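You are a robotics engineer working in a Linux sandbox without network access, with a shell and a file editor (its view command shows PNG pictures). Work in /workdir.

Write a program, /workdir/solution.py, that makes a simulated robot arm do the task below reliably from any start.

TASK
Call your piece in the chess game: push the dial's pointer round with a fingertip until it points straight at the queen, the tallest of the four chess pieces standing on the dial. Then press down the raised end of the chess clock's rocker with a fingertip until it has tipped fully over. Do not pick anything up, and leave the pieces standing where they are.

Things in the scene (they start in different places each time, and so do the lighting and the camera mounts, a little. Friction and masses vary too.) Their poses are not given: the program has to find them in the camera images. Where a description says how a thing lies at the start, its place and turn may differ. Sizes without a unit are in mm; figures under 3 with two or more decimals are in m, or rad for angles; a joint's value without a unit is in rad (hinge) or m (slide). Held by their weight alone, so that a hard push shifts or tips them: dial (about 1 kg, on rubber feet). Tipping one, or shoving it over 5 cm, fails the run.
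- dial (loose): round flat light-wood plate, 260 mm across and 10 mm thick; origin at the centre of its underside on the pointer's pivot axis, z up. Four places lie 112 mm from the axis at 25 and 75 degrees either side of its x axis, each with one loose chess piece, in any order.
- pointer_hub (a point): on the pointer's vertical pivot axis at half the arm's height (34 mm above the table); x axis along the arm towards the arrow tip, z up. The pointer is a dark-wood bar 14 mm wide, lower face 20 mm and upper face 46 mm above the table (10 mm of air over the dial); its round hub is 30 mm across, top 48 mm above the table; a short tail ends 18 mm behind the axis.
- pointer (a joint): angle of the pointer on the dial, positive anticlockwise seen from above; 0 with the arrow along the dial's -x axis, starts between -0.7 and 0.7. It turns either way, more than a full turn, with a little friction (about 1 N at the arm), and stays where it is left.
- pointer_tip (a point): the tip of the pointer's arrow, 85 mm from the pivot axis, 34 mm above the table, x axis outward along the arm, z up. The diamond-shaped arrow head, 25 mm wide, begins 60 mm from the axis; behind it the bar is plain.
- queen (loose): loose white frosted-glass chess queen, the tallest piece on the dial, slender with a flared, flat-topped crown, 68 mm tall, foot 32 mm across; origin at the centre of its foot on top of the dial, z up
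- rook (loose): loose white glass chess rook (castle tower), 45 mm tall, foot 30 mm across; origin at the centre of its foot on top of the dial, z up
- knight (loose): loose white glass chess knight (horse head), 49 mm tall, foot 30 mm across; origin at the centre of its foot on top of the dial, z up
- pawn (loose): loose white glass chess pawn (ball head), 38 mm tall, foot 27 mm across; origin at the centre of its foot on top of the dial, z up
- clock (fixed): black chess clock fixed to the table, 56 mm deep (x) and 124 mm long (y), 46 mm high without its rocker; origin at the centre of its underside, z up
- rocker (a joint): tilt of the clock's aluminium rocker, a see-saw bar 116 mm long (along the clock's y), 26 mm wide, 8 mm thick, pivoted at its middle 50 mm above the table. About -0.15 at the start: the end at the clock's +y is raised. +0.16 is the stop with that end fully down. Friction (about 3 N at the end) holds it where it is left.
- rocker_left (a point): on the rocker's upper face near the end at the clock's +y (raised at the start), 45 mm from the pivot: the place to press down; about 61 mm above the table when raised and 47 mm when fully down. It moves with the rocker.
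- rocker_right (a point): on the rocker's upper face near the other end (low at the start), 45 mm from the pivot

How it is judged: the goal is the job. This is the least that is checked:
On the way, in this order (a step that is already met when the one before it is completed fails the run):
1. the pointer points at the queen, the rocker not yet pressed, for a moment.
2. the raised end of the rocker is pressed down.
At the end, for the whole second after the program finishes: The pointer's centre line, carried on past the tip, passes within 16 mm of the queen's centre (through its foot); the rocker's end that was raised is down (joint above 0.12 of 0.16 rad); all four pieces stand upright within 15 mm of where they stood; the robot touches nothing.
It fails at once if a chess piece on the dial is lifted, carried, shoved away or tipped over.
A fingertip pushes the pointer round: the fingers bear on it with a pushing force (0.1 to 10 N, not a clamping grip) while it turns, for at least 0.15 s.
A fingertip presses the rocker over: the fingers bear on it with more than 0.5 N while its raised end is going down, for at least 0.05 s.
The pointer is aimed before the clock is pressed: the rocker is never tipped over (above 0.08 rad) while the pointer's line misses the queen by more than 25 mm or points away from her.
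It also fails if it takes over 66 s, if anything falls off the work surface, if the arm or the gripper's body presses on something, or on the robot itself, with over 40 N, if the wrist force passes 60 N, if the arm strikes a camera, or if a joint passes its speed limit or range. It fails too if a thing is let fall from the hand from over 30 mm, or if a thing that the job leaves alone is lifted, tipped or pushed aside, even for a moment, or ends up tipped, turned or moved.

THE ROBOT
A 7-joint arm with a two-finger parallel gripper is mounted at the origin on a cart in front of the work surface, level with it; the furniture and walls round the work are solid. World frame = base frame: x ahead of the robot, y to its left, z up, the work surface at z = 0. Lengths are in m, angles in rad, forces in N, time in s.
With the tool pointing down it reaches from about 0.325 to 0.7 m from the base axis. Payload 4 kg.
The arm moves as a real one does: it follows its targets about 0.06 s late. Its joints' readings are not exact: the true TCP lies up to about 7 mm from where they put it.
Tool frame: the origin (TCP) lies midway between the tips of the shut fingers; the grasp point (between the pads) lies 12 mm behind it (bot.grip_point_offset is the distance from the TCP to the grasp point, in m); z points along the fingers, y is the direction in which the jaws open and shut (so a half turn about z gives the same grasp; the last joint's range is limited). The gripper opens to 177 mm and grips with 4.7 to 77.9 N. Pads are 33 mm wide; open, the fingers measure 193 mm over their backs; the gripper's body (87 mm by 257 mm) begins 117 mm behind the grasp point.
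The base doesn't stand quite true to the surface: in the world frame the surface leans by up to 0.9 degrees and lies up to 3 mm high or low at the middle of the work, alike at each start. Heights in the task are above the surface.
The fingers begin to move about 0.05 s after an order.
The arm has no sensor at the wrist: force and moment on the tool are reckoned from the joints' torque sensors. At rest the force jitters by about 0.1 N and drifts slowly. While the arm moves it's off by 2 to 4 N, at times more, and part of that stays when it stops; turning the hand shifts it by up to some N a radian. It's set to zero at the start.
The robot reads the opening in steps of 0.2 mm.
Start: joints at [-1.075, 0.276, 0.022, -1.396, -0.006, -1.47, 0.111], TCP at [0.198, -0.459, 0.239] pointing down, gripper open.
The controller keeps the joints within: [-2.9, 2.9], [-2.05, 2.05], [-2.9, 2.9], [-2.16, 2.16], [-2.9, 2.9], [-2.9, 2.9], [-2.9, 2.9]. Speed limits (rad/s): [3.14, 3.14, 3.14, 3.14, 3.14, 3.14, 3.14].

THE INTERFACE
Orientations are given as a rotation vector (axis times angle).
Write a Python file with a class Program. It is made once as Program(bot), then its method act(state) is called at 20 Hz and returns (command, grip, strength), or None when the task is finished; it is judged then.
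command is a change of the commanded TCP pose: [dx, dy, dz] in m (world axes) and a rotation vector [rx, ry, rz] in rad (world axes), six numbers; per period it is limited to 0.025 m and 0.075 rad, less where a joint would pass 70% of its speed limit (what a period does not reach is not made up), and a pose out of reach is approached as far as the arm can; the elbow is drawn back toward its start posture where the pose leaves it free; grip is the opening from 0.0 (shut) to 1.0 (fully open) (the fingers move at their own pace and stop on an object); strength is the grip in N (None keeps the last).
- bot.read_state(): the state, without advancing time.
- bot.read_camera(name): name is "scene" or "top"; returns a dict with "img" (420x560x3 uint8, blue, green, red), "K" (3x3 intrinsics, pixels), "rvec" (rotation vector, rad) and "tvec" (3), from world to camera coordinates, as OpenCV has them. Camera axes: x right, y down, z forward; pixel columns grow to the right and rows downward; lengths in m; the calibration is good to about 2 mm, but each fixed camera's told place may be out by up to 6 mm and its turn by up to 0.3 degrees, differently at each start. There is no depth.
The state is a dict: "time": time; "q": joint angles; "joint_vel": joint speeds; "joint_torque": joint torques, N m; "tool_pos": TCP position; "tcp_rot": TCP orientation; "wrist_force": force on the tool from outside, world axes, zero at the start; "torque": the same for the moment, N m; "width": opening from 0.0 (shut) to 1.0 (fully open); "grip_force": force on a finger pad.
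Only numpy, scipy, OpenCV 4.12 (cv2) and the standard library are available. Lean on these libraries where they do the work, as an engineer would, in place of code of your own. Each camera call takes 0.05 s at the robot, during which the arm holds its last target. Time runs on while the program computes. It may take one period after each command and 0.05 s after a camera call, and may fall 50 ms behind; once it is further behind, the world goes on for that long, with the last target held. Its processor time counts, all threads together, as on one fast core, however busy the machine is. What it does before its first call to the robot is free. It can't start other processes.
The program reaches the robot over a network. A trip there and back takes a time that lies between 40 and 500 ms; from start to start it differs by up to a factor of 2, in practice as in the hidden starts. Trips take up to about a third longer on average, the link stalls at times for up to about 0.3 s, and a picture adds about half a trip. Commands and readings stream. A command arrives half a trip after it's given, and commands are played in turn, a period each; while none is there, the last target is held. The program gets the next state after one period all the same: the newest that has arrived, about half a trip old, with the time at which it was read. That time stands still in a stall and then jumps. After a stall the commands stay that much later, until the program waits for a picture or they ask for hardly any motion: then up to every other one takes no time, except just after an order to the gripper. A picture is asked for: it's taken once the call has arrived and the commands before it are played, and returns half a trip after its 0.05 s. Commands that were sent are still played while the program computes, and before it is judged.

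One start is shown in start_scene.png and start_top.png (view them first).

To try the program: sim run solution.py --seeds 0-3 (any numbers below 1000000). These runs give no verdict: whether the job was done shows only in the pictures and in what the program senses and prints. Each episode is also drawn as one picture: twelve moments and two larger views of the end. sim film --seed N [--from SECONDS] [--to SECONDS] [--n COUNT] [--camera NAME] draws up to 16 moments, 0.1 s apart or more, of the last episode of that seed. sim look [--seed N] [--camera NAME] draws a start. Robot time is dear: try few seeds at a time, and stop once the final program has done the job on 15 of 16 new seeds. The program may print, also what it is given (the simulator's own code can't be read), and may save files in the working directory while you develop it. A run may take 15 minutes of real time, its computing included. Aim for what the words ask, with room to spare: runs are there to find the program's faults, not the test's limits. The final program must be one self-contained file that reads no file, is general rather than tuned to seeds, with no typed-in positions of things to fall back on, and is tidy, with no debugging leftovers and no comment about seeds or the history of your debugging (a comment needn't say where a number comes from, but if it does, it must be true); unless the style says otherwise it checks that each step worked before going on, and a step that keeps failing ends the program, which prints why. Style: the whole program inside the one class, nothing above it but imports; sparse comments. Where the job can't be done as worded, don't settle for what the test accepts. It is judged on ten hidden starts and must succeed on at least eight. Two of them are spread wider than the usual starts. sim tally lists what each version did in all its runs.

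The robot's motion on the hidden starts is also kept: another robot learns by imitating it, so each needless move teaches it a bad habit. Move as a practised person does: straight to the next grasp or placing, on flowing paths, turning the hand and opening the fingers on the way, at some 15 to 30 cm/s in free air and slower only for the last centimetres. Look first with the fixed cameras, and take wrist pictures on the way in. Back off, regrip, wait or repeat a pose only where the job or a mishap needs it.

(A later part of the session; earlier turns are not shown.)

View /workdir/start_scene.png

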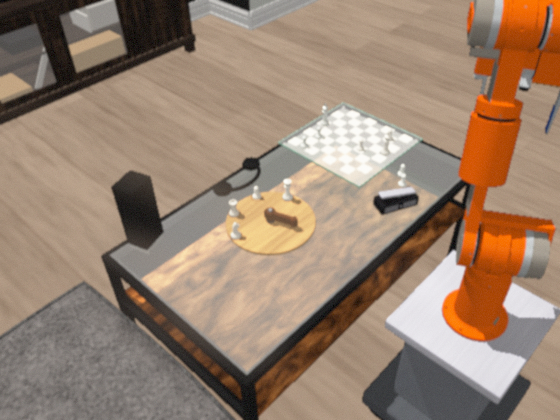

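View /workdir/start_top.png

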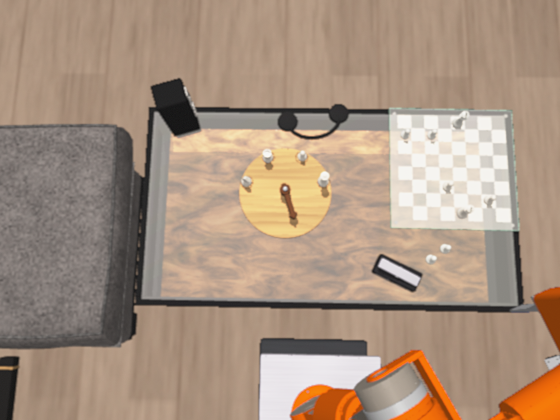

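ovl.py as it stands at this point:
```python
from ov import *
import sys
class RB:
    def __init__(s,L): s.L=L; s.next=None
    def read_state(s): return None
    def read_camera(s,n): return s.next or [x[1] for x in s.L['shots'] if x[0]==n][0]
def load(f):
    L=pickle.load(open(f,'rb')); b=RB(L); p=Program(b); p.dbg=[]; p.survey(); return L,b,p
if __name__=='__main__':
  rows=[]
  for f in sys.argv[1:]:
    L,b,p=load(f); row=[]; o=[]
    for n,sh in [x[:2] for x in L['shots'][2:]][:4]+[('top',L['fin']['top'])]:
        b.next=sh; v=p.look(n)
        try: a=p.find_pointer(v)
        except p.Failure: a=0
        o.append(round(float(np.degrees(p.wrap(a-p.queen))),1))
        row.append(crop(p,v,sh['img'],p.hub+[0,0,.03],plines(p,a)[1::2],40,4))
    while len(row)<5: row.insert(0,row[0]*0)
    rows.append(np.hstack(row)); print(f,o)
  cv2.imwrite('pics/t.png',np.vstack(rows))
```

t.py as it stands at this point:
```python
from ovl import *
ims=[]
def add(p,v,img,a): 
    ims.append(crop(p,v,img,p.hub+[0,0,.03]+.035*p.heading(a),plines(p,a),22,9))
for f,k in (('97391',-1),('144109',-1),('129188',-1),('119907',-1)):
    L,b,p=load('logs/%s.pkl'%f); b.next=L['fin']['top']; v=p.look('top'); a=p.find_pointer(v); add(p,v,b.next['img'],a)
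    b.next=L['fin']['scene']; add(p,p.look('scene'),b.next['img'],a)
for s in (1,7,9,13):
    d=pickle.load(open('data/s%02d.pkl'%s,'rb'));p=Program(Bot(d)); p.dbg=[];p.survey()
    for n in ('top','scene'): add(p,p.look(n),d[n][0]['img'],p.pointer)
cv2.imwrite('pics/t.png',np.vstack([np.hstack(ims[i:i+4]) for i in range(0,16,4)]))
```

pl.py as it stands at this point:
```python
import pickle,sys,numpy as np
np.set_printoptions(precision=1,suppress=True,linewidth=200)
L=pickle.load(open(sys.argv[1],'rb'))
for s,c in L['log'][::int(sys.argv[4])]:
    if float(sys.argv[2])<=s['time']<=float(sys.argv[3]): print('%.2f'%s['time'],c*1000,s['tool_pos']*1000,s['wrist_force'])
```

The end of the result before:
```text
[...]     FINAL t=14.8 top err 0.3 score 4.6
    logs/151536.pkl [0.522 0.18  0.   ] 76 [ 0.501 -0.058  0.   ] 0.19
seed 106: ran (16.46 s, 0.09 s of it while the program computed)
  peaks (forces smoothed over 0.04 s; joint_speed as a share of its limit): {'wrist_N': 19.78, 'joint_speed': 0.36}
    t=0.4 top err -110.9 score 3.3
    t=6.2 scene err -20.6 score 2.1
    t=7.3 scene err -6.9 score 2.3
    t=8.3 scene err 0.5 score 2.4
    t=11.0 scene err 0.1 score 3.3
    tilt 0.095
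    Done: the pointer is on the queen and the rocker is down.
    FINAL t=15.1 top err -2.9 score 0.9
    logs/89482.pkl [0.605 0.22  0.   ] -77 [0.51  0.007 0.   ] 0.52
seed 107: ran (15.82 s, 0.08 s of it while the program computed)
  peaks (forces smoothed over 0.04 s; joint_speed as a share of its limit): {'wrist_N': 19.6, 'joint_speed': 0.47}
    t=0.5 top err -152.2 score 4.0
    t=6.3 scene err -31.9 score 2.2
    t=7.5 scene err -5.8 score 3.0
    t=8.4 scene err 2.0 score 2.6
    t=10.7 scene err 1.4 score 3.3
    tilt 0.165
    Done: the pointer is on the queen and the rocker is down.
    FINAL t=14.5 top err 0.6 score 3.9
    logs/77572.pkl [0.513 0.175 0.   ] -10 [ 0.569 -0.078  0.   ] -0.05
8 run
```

```bash
cd /workdir; cat > chk.py <<'E'
from ovl import *
import os
rows=[]
for f in sorted(glob.glob('logs/*.pkl'),key=os.path.getmtime)[-8:]:
    L,b,p=load(f); v=p.look('scene'); t=p.look('top'); A=L['shots'][1][1]['img']; B=L['fin']['scene']['img']; c=p.hub+[0,0,.03]
    r=[crop(p,v,im,c,[],55,2) for im in (A,B,np.clip(cv2.absdiff(A,B).astype(int)*3,0,255).astype('u1'))]+[crop(p,t,L['fin']['top']['img'],c,[],55,2)]
    rows.append(np.hstack(r))
cv2.imwrite('pics/t.png',np.hstack([np.vstack(rows[:4]),np.vstack(rows[4:])]))
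T=np.array([s['time'] for s,_ in L['log']]);P=np.array([s['tool_pos'] for s,_ in L['log']])
tt=np.arange(0.5,T[-1],.2);Q=np.array([np.interp(tt,T,c) for c in P.T]).T
print('cm/s',(np.linalg.norm(np.diff(Q,axis=0),axis=1)*500).round().astype(int))
E
python3 chk.py; sim film --seed 102 --from 3.5 --to 14 --n 16
```

View /workdir/pics/t.png

```text
cm/s [ 0  1 14 24 29 28 27 27 28 28 28 28 27 25  8 28 17 15 14  9  6 11 10 10
 10 10  7  2  2  1  1  3  4  2  0  0  0  1  1  0  0  2 11 20 17 24 27 23
 11  7  2  1  4  4  4  3  1  1  1  0  0  0 11 21 21]
picture: /workdir/pics/part_0_102.png
```

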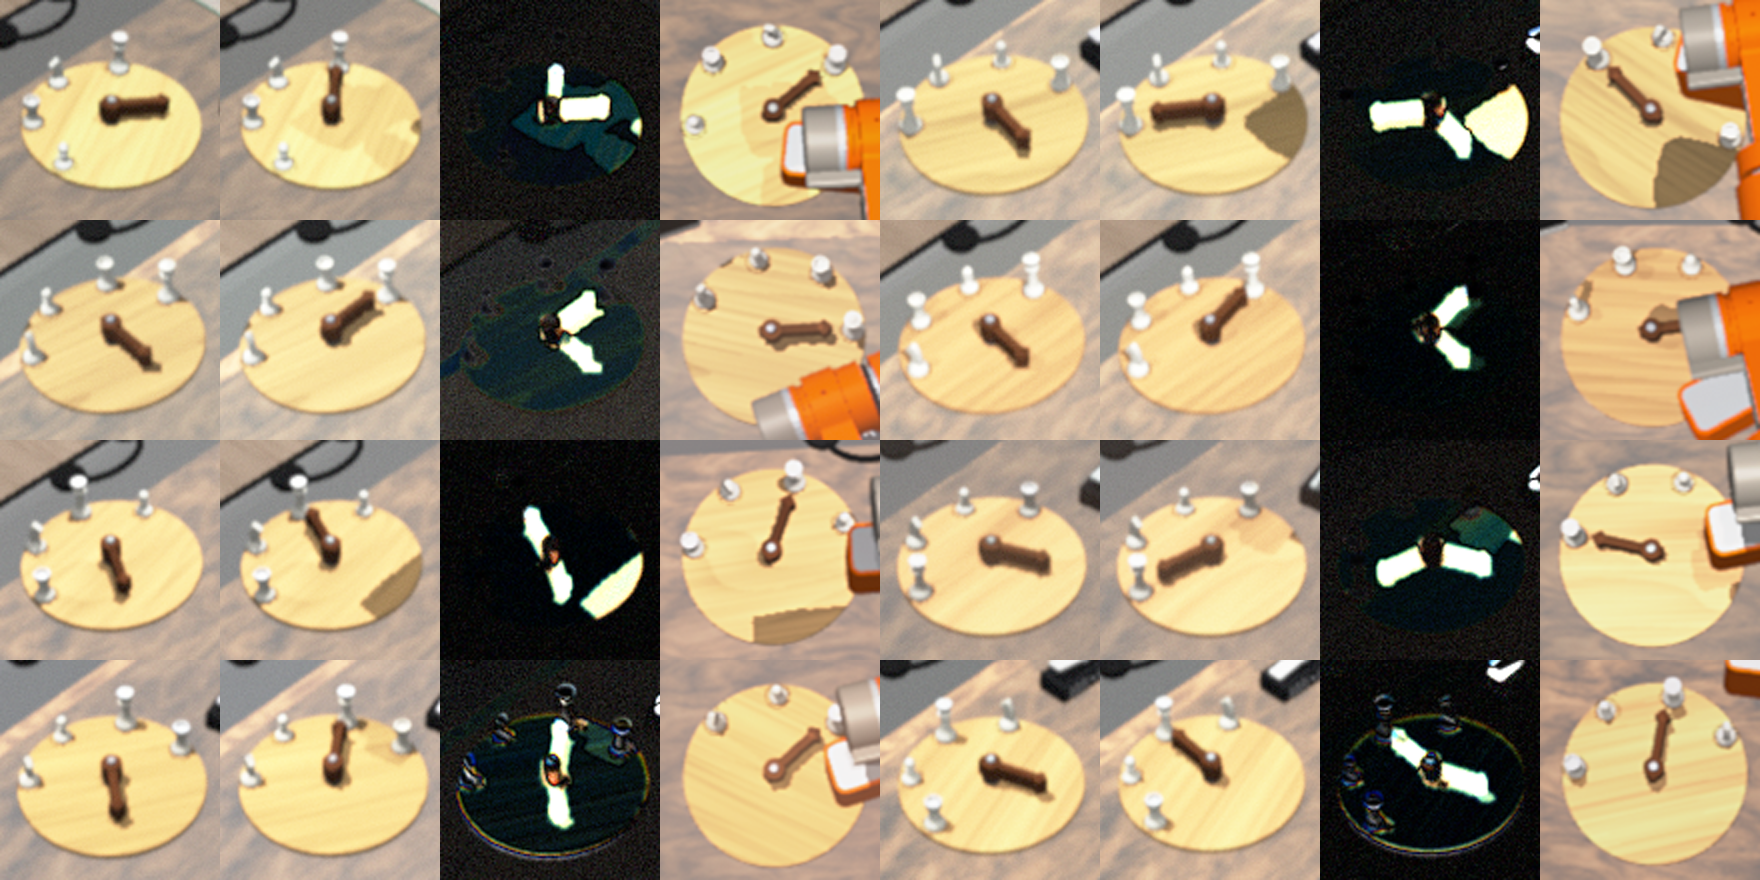

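```bash
cd /workdir; cat > t.py <<'E'
from ovl import *
import os
for f in sorted(glob.glob('logs/*.pkl'),key=os.path.getmtime)+glob.glob('old/*.pkl'):
    L,b,p=load(f); v=p.look('scene'); A=L['shots'][1][1]['img']; u=p.project(v,p.hub+[0,0,.01]).astype(int); o=[]
    m=np.zeros(A.shape[:2],'u1'); cv2.polylines(m,[np.int32(p.project(v,p.hub+[0,0,.01]+.128*p.heading(np.linspace(0,6.28,40))))],True,255,7)
    g=lambda im:(im[...,1].astype('f4')-im[...,0])
    for sh in [x[1] for x in L['shots'][2:]][-2:]:
        o.append(cv2.findTransformECC(g(A),g(sh['img']),np.eye(2,3,dtype='f4'),cv2.MOTION_TRANSLATION,(3,50,1e-4),m,3)[1][:,2].round(2))
    print(f,o)
E
python3 t.py; python3 pl.py logs/77572.pkl 3.6 6.5 2; echo; python3 pl.py logs/108533.pkl 3.2 5.5 2; sim tally
```

```bash
cd /workdir; sim film --seed 107 --from 4 --to 6.3 --n 12
```

```text
logs/108533.pkl [array([-0.21, -0.03], dtype=float32), array([-0.21,  0.  ], dtype=float32)]
logs/148947.pkl [array([-0.02,  0.04], dtype=float32), array([0.  , 0.05], dtype=float32)]
logs/133533.pkl [array([-0.25, -0.08], dtype=float32), array([-0.28, -0.1 ], dtype=float32)]
logs/139356.pkl [array([ 0.63, -0.71], dtype=float32), array([ 0.65, -0.67], dtype=float32)]
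logs/71006.pkl [array([-0.28,  0.13], dtype=float32), array([-0.33,  0.1 ], dtype=float32)]
logs/89482.pkl [array([-0.02, -0.01], dtype=float32), array([-0.03, -0.02], dtype=float32)]
logs/151536.pkl [array([-0.11,  0.14], dtype=float32), array([-0.05,  0.12], dtype=float32)]
logs/77572.pkl [array([-0.  , -0.77], dtype=float32), array([ 0.09, -0.91], dtype=float32)]
old/129188.pkl [array([0.01, 0.02], dtype=float32), array([-0.  ,  0.01], dtype=float32)]
old/144109.pkl [array([0.02, 0.04], dtype=float32), array([0.02, 0.03], dtype=float32)]
old/119907.pkl [array([ 0.23, -1.6 ], dtype=float32), array([ 0.26, -1.61], dtype=float32)]
old/118114.pkl [array([-0.2 ,  0.01], dtype=float32), array([-0.22,  0.01], dtype=float32)]
old/124147.pkl [array([-0.01,  0.01], dtype=float32), array([-0.01,  0.01], dtype=float32)]
old/91680.pkl [array([-0.23,  0.21], dtype=float32), array([-0.21,  0.17], dtype=float32)]
old/86570.pkl [array([0.02, 0.01], dtype=float32), array([0.01, 0.03], dtype=float32)]
old/130059.pkl [array([0.01, 0.02], dtype=float32), array([0.01, 0.02], dtype=float32)]
old/97391.pkl [array([-0.  ,  0.33], dtype=float32), array([0.02, 0.33], dtype=float32)]
3.64 [468.6 205.4  75.6] [451.6 165.5 128.4] [3.3 4.3 0.8]
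3.74 [468.6 205.4  60.6] [459.3 187.2 121.5] [3.1 3.8 1.4]
3.85 [468.4 205.   46.3] [463.9 202.3 110.3] [ 6.2  3.4 -0.9]
3.95 [467.4 203.   34.6] [467.9 205.   98.1] [4.4 2.2 1.7]
4.05 [465.3 198.   27.8] [468.8 202.5  83.2] [3.4 2.1 0.9]
4.15 [462.8 190.1  25.4] [469.8 199.7  68.2] [ 1.7  2.  -1.9]
4.23 [461.2 180.6  25.1] [469.5 200.1  56. ] [2.7 2.  1.4]
4.35 [461.2 170.8  25.1] [468.4 198.6  41.3] [ 2.1  1.8 -1.1]
4.45 [463.1 161.2  25.1] [466.5 194.5  33.3] [4.8 3.1 0. ]
4.55 [466.7 152.1  25.1] [463.4 190.8  28.8] [ 2.5  3.7 -1. ]
4.65 [471.9 143.8  25.1] [459.8 186.8  27.6] [ 3.2  5.2 -0.5]
4.75 [478.5 136.6  25.1] [459.7 174.9  27.9] [ 3.2  5.4 -0.8]
4.85 [486.4 130.8  25.1] [461.3 163.7  28.1] [ 2.8  4.8 -1.5]
4.94 [495.2 126.5  25.1] [462.8 153.8  27.9] [ 3.   4.9 -0.8]
5.04 [504.6 123.9  25.1] [467.4 144.2  29. ] [ 2.4  4.  -0.8]
5.14 [514.4 123.1  25.1] [474.8 136.7  29.3] [ 3.2  3.8 -0.2]
5.25 [524.1 124.   25.1] [483.4 129.9  29.1] [1.3 3.6 1.1]
5.34 [533.4 126.7  25.1] [491.5 125.6  28.9] [ 1.3  2.4 -1.1]
5.45 [541.4 130.4  25.1] [501.8 122.4  28.7] [1.6 3.1 0.5]
5.55 [546.9 133.6  25.1] [511.6 122.2  28.6] [ 2.2  3.1 -1.4]
5.63 [549.3 135.3  25.1] [519.5 123.7  28.5] [ 1.3  6.1 -0.8]
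5.74 [549.9 135.7  25.1] [529.4 125.8  28.4] [ 1.4  4.7 -0.3]
5.85 [549.9 135.8  25.1] [538.2 129.5  28.2] [-0.7  6.9  0.1]
6.39 [550.2 136.   25.1] [549.6 132.6  28.8] [ 0.4  1.2 -0.7]
6.48 [551.1 136.9  25.1] [549.5 132.6  28.8] [ 0.8  1.1 -1.4]

3.25 [490.1 116.8  95.7] [470.6  83.3 127.2] [1.  0.1 0.6]
3.36 [490.5 117.4  81. ] [479.6 105.3 118.5] [ 0.1  0.9 -0.5]
3.46 [490.5 117.4  66. ] [485.9 116.8 108.2] [2.5 0.6 0. ]
3.56 [490.5 117.2  51.3] [488.2 118.4  94.7] [-0.2  0.5  0.9]
3.66 [490.6 115.8  38.4] [488.4 117.3  79.8] [ 0.3 -0.8 -0. ]
3.76 [491.4 111.7  29.7] [488.7 114.1  64.8] [-1.  -1.1 -0. ]
3.86 [493.2 104.5  26. ] [489.1 112.   50.5] [ 0.9 -1.3 -0.2]
3.96 [496.6  95.9  25.2] [489.2 110.8  39. ] [ 1.  -0.6 -0.7]
4.06 [501.7  87.5  25.1] [490.5 108.3  32.2] [-2.2  1.1 -2.1]
4.14 [508.1  80.2  25.1] [491.  104.9  29.2] [ 1.6  1.  -1.1]
4.26 [515.9  74.1  25.1] [496.2  92.7  28. ] [-0.   0.2 -1.3]
4.34 [524.5  69.6  25.1] [501.4  85.6  28.2] [-1.5  1.6  0.5]
4.46 [533.   66.7  25.1] [509.5  77.9  28.4] [-1.3  1.2 -1. ]
4.55 [539.6  65.3  25.1] [517.1  71.9  28.4] [-1.9  3.  -1.6]
4.65 [542.8  64.8  25.1] [526.1  67.3  28.5] [-1.   1.7 -0.8]
4.75 [543.7  64.8  25.1] [534.4  64.6  28.5] [-1.8  1.1 -1.3]
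4.86 [543.7  64.7  25.1] [540.5  62.5  28.6] [-1.2 -0.1  0.7]
5.24 [543.9  64.7  25.1] [542.9  61.6  28.8] [ 0.8 -0.2 -1.3]
5.35 [544.6  64.8  25.1] [542.8  62.2  28.8] [ 0.3 -0.5 -1.5]
5.42 [546.6  64.9  25.1] [542.8  62.4  28.8] [-1.  -0.6 -1.5]
version 1, grab.py: 1 runs, on seeds 0; peak wrist force 1 N, highest fall 0 mm, largest shift of a thing to be left alone 0 mm
version 2, grab.py: 11 runs, on seeds 1-11; peak wrist force 1 N, highest fall 0 mm, largest shift of a thing to be left alone 0 mm
version 3, grab.py: 13 runs, on seeds 1-13; peak wrist force 1 N, highest fall 0 mm, largest shift of a thing to be left alone 0 mm
version 4, probe.py: 1 runs, on seeds 0; peak wrist force 1 N, highest fall 0 mm, largest shift of a thing to be left alone 0 mm
version 5, dev.py: 2 runs, on seeds 0-1; peak wrist force 40 N, highest fall 0 mm, largest shift of a thing to be left alone 0 mm
version 6, dev.py: 6 runs, on seeds 2-7; peak wrist force 1 N, highest fall 0 mm, largest shift of a thing to be left alone 0 mm
version 7, dev.py: 6 runs, on seeds 2-7; peak wrist force 25 N, highest fall 0 mm, largest shift of a thing to be left alone 2 mm
version 8, dev.py: 6 runs, on seeds 2-4,6-7,9; peak wrist force 25 N, highest fall 0 mm, largest shift of a thing to be left alone 7 mm
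version 9, dev.py: 8 runs, on seeds 100-107; peak wrist force 24 N, highest fall 0 mm, largest shift of a thing to be left alone 4 mm
The program as it stands hasn't run.
```

```text
picture: /workdir/pics/part_1_107.png
```

View /workdir/pics/part_1_107.png

```bash
cd /workdir; python3 pl.py old/119907.pkl 4.6 9 2; echo;  python3 pl.py logs/139356.pkl 5 9.5 2; cat > t.py <<'E'
from ovl import *
rows=[]
for f in ('old/119907.pkl','logs/139356.pkl','logs/77572.pkl'):
    L,b,p=load(f); v=p.look('scene'); r=[]
    for n,sh,_,st in L['shots'][1:5]:
        c=p.heading(np.linspace(0,6.28,40))
        r.append(crop(p,v,sh['img'],p.hub+[0,0,.03],[(p.hub+[0,0,.01]+.13*c,(0,0,255)),(st['tool_pos']+.002*c,(0,255,0))],52,4))
    rows.append(np.hstack(r)); print(p.shift)
cv2.imwrite('pics/t.png',np.vstack(rows))
E
python3 t.py
```

View /workdir/pics/t.png

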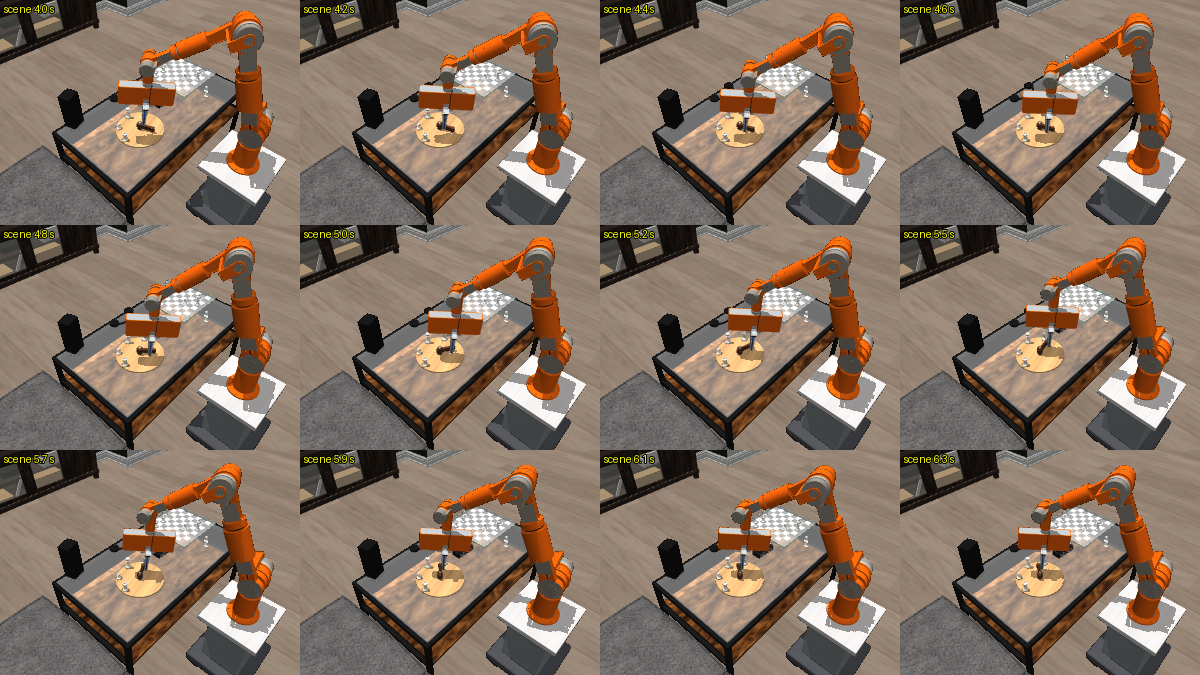

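```text
4.68 [423.4 209.1  25. ] [428.5 235.9  27.7] [-0.   0.8 -4.4]
4.78 [423.8 199.3  25. ] [424.9 226.1  28. ] [-0.5  1.4 -3.9]
4.88 [426.  189.7  25. ] [422.  216.4  28.3] [-0.6  1.9 -3.9]
4.97 [429.9 180.8  25. ] [421.4 206.   28.5] [-3.   2.4 -3.6]
5.08 [435.4 172.7  25. ] [422.8 194.8  28.5] [ 0.3  1.  -2.1]
5.18 [442.2 165.7  25. ] [425.5 185.   28.4] [-0.5  1.6 -4.2]
5.28 [450.3 160.1  25. ] [428.8 174.9  28.8] [-0.3  1.2 -2.9]
5.38 [459.2 156.1  25. ] [434.9 167.9  29.1] [-1.3  0.1 -3.4]
5.47 [468.8 153.9  25. ] [442.9 161.7  29.2] [-1.5  0.6 -2.4]
5.58 [478.6 153.4  25. ] [452.4 156.4  28.9] [-1.2  0.6 -3. ]
5.67 [488.2 154.7  25. ] [460.9 153.4  28.7] [-1.  -0.5 -0.2]
5.78 [497.  157.3  25. ] [471.6 152.8  28.6] [-1.3  1.6 -3.4]
5.88 [503.6 160.2  25. ] [480.2 154.3  28.5] [-3.8  4.6 -5.2]
5.98 [507.1 162.1  25. ] [490.1 156.1  28.4] [-3.3  4.3 -0.5]
6.08 [508.2 162.7  25. ] [498.2 157.9  28.2] [-2.9  4.  -2.8]
6.18 [508.3 162.8  25. ] [503.5 160.   28.2] [-3.1  3.5 -1.6]
6.55 [508.4 162.9  25. ] [507.4 160.2  28.5] [-3.   1.7 -3. ]
6.67 [509.  163.3  25. ] [507.6 160.2  28.6] [-2.1  1.5 -1.7]
6.77 [510.5 164.6  25. ] [507.8 160.3  28.9] [-1.7  0.5 -1.6]
6.87 [512.9 166.8  25. ] [508.3 160.7  29. ] [-3.  -0.5 -2.8]
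6.97 [515.6 169.5  25. ] [509.1 161.2  29. ] [-4.  -0.7 -2.7]
7.07 [517.9 172.1  25. ] [511.  162.6  28.9] [-2.9 -2.7 -1.1]
7.17 [519.4 173.9  25. ] [513.6 164.9  28.8] [-2.4 -2.2 -1.9]
7.25 [520.1 174.7  25. ] [515.8 167.4  28.8] [-1.7 -3.3 -1.4]
7.32 [520.2 174.9  25. ] [517.4 169.3  28.8] [-3.4 -2.2 -3.3]
7.45 [520.2 174.9  25. ] [519.3 172.2  28.8] [-3.3 -2.5 -3.4]
7.92 [520.3 175.1  25. ] [519.6 173.3  28.8] [ 0.7 -3.4 -3.3]
8.02 [520.6 175.5  25. ] [519.5 173.3  28.8] [ 0.8 -3.2 -2.5]
8.12 [521.  176.1  25. ] [519.4 173.5  28.8] [ 0.3 -3.6 -2.2]
8.22 [521.2 176.4  25. ] [519.6 173.6  28.8] [ 0.1 -3.5 -3. ]
8.32 [521.3 176.4  25. ] [519.9 174.3  28.7] [ 0.1 -3.9 -2.4]
8.68 [521.1 176.3  25.2] [520.4 175.2  28.7] [-0.  -2.9 -3.3]
8.80 [520.4 175.4  26.7] [520.3 175.2  28.7] [-0.4 -2.3 -3. ]
8.90 [518.6 173.2  31.3] [520.1 175.3  28.7] [-0.4 -2.1 -3.6]
8.97 [516.4 170.4  41.1] [519.4 175.5  28.6] [ 1.5 -1.4 -3.3]

5.03 [455.  204.8  25.1] [470.8 242.   27.4] [0.2 4.1 2.2]
5.14 [454.7 195.   25.1] [463.3 232.4  28. ] [2.6 2.6 0.7]
5.22 [456.3 185.3  25.1] [459.  224.5  28.2] [ 0.8  4.6 -0. ]
5.34 [459.6 176.1  25.1] [454.5 213.9  28.4] [-0.5  3.2  0.5]
5.42 [464.5 167.6  25.1] [453.  205.5  28.5] [1.8 2.2 1.9]
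5.53 [470.9 160.2  25.1] [452.9 194.3  28.6] [-1.5  3.9  0.3]
5.63 [478.6 154.1  25.1] [454.6 184.2  28.6] [-0.5  1.6  0.9]
5.74 [486.9 149.6  25.1] [457.9 174.   28.7] [ 0.   3.  -0.5]
5.83 [494.3 146.7  25.1] [462.9 167.4  29.5] [1.3 3.8 0. ]
5.93 [498.8 145.3  25.1] [469.6 158.6  29.5] [1.3 2.4 0.8]
6.04 [500.5 144.9  25.1] [476.8 151.5  29. ] [0.4 3.3 1.2]
6.14 [500.8 144.9  25.1] [487.  148.9  28.9] [1.3 5.6 0.2]
6.66 [500.9 144.9  25.1] [498.5 141.   28.4] [1.1 2.5 3.3]
6.77 [501.6 144.8  25.1] [498.7 141.3  28.5] [0.7 1.1 2.4]
6.88 [503.6 144.7  25.1] [499.1 142.   28.6] [-0.9  1.2  1.7]
6.97 [506.9 144.6  25.1] [499.4 142.4  28.6] [0.7 1.1 1.2]
7.08 [510.8 144.7  25.1] [500.1 142.9  28.7] [0.5 0.  0.8]
7.17 [514.7 145.1  25.1] [501.9 143.3  28.7] [-0.3  0.9 -0.8]
7.28 [518.4 145.7  25.1] [505.4 143.9  28.7] [ 0.4  1.8 -0.6]
7.38 [521.1 146.3  25.1] [508.7 144.4  28.7] [-1.6  0.6  0.1]
7.47 [522.6 146.6  25.1] [512.2 145.   28.6] [-1.1  1.3 -0.4]
7.58 [523.  146.7  25.1] [516.1 145.9  28.6] [-3.1  3.   2.3]
7.67 [523.  146.7  25.1] [518.8 146.5  28.6] [-0.7  3.6  0.5]
8.19 [523.1 146.8  25.1] [522.  145.4  28.7] [-2.2  1.2 -0.8]
8.28 [523.8 147.   25.1] [522.  145.4  28.7] [-2.1  1.1 -0.7]
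8.38 [525.6 147.6  25.1] [522.  145.4  28.7] [-2.2  1.2 -0.6]
8.48 [528.  148.6  25.1] [522.1 145.4  28.7] [-2.1  1.3 -0.8]
8.58 [529.9 149.3  25.1] [522.5 145.6  28.7] [-1.8  1.  -0.5]
8.69 [530.7 149.7  25.1] [524.  146.1  28.7] [-2.2  3.1  0.5]
8.78 [530.8 149.7  25.1] [526.1 147.1  28.7] [-2.2  1.1 -1.9]
8.88 [530.8 149.7  25.1] [528.3 148.1  28.6] [-2.   1.2  0.3]
9.38 [530.3 149.5  25.8] [529.9 148.4  28.7] [-1.6  3.   1.2]
9.47 [528.4 148.9  28.6] [529.8 148.4  28.7] [-1.7  3.   1.2]
{'top': array([-0.00037746, -0.00302954,  0.        ]), 'scene': array([0.00075493, 0.00605907, 0.        ])}
{'top': array([-0.00048442, -0.00216789,  0.        ]), 'scene': array([0.00096884, 0.00433578, 0.        ])}
{'top': array([ 0.0001836 , -0.00301788,  0.        ]), 'scene': array([-0.0003672 ,  0.00603576,  0.        ])}
```

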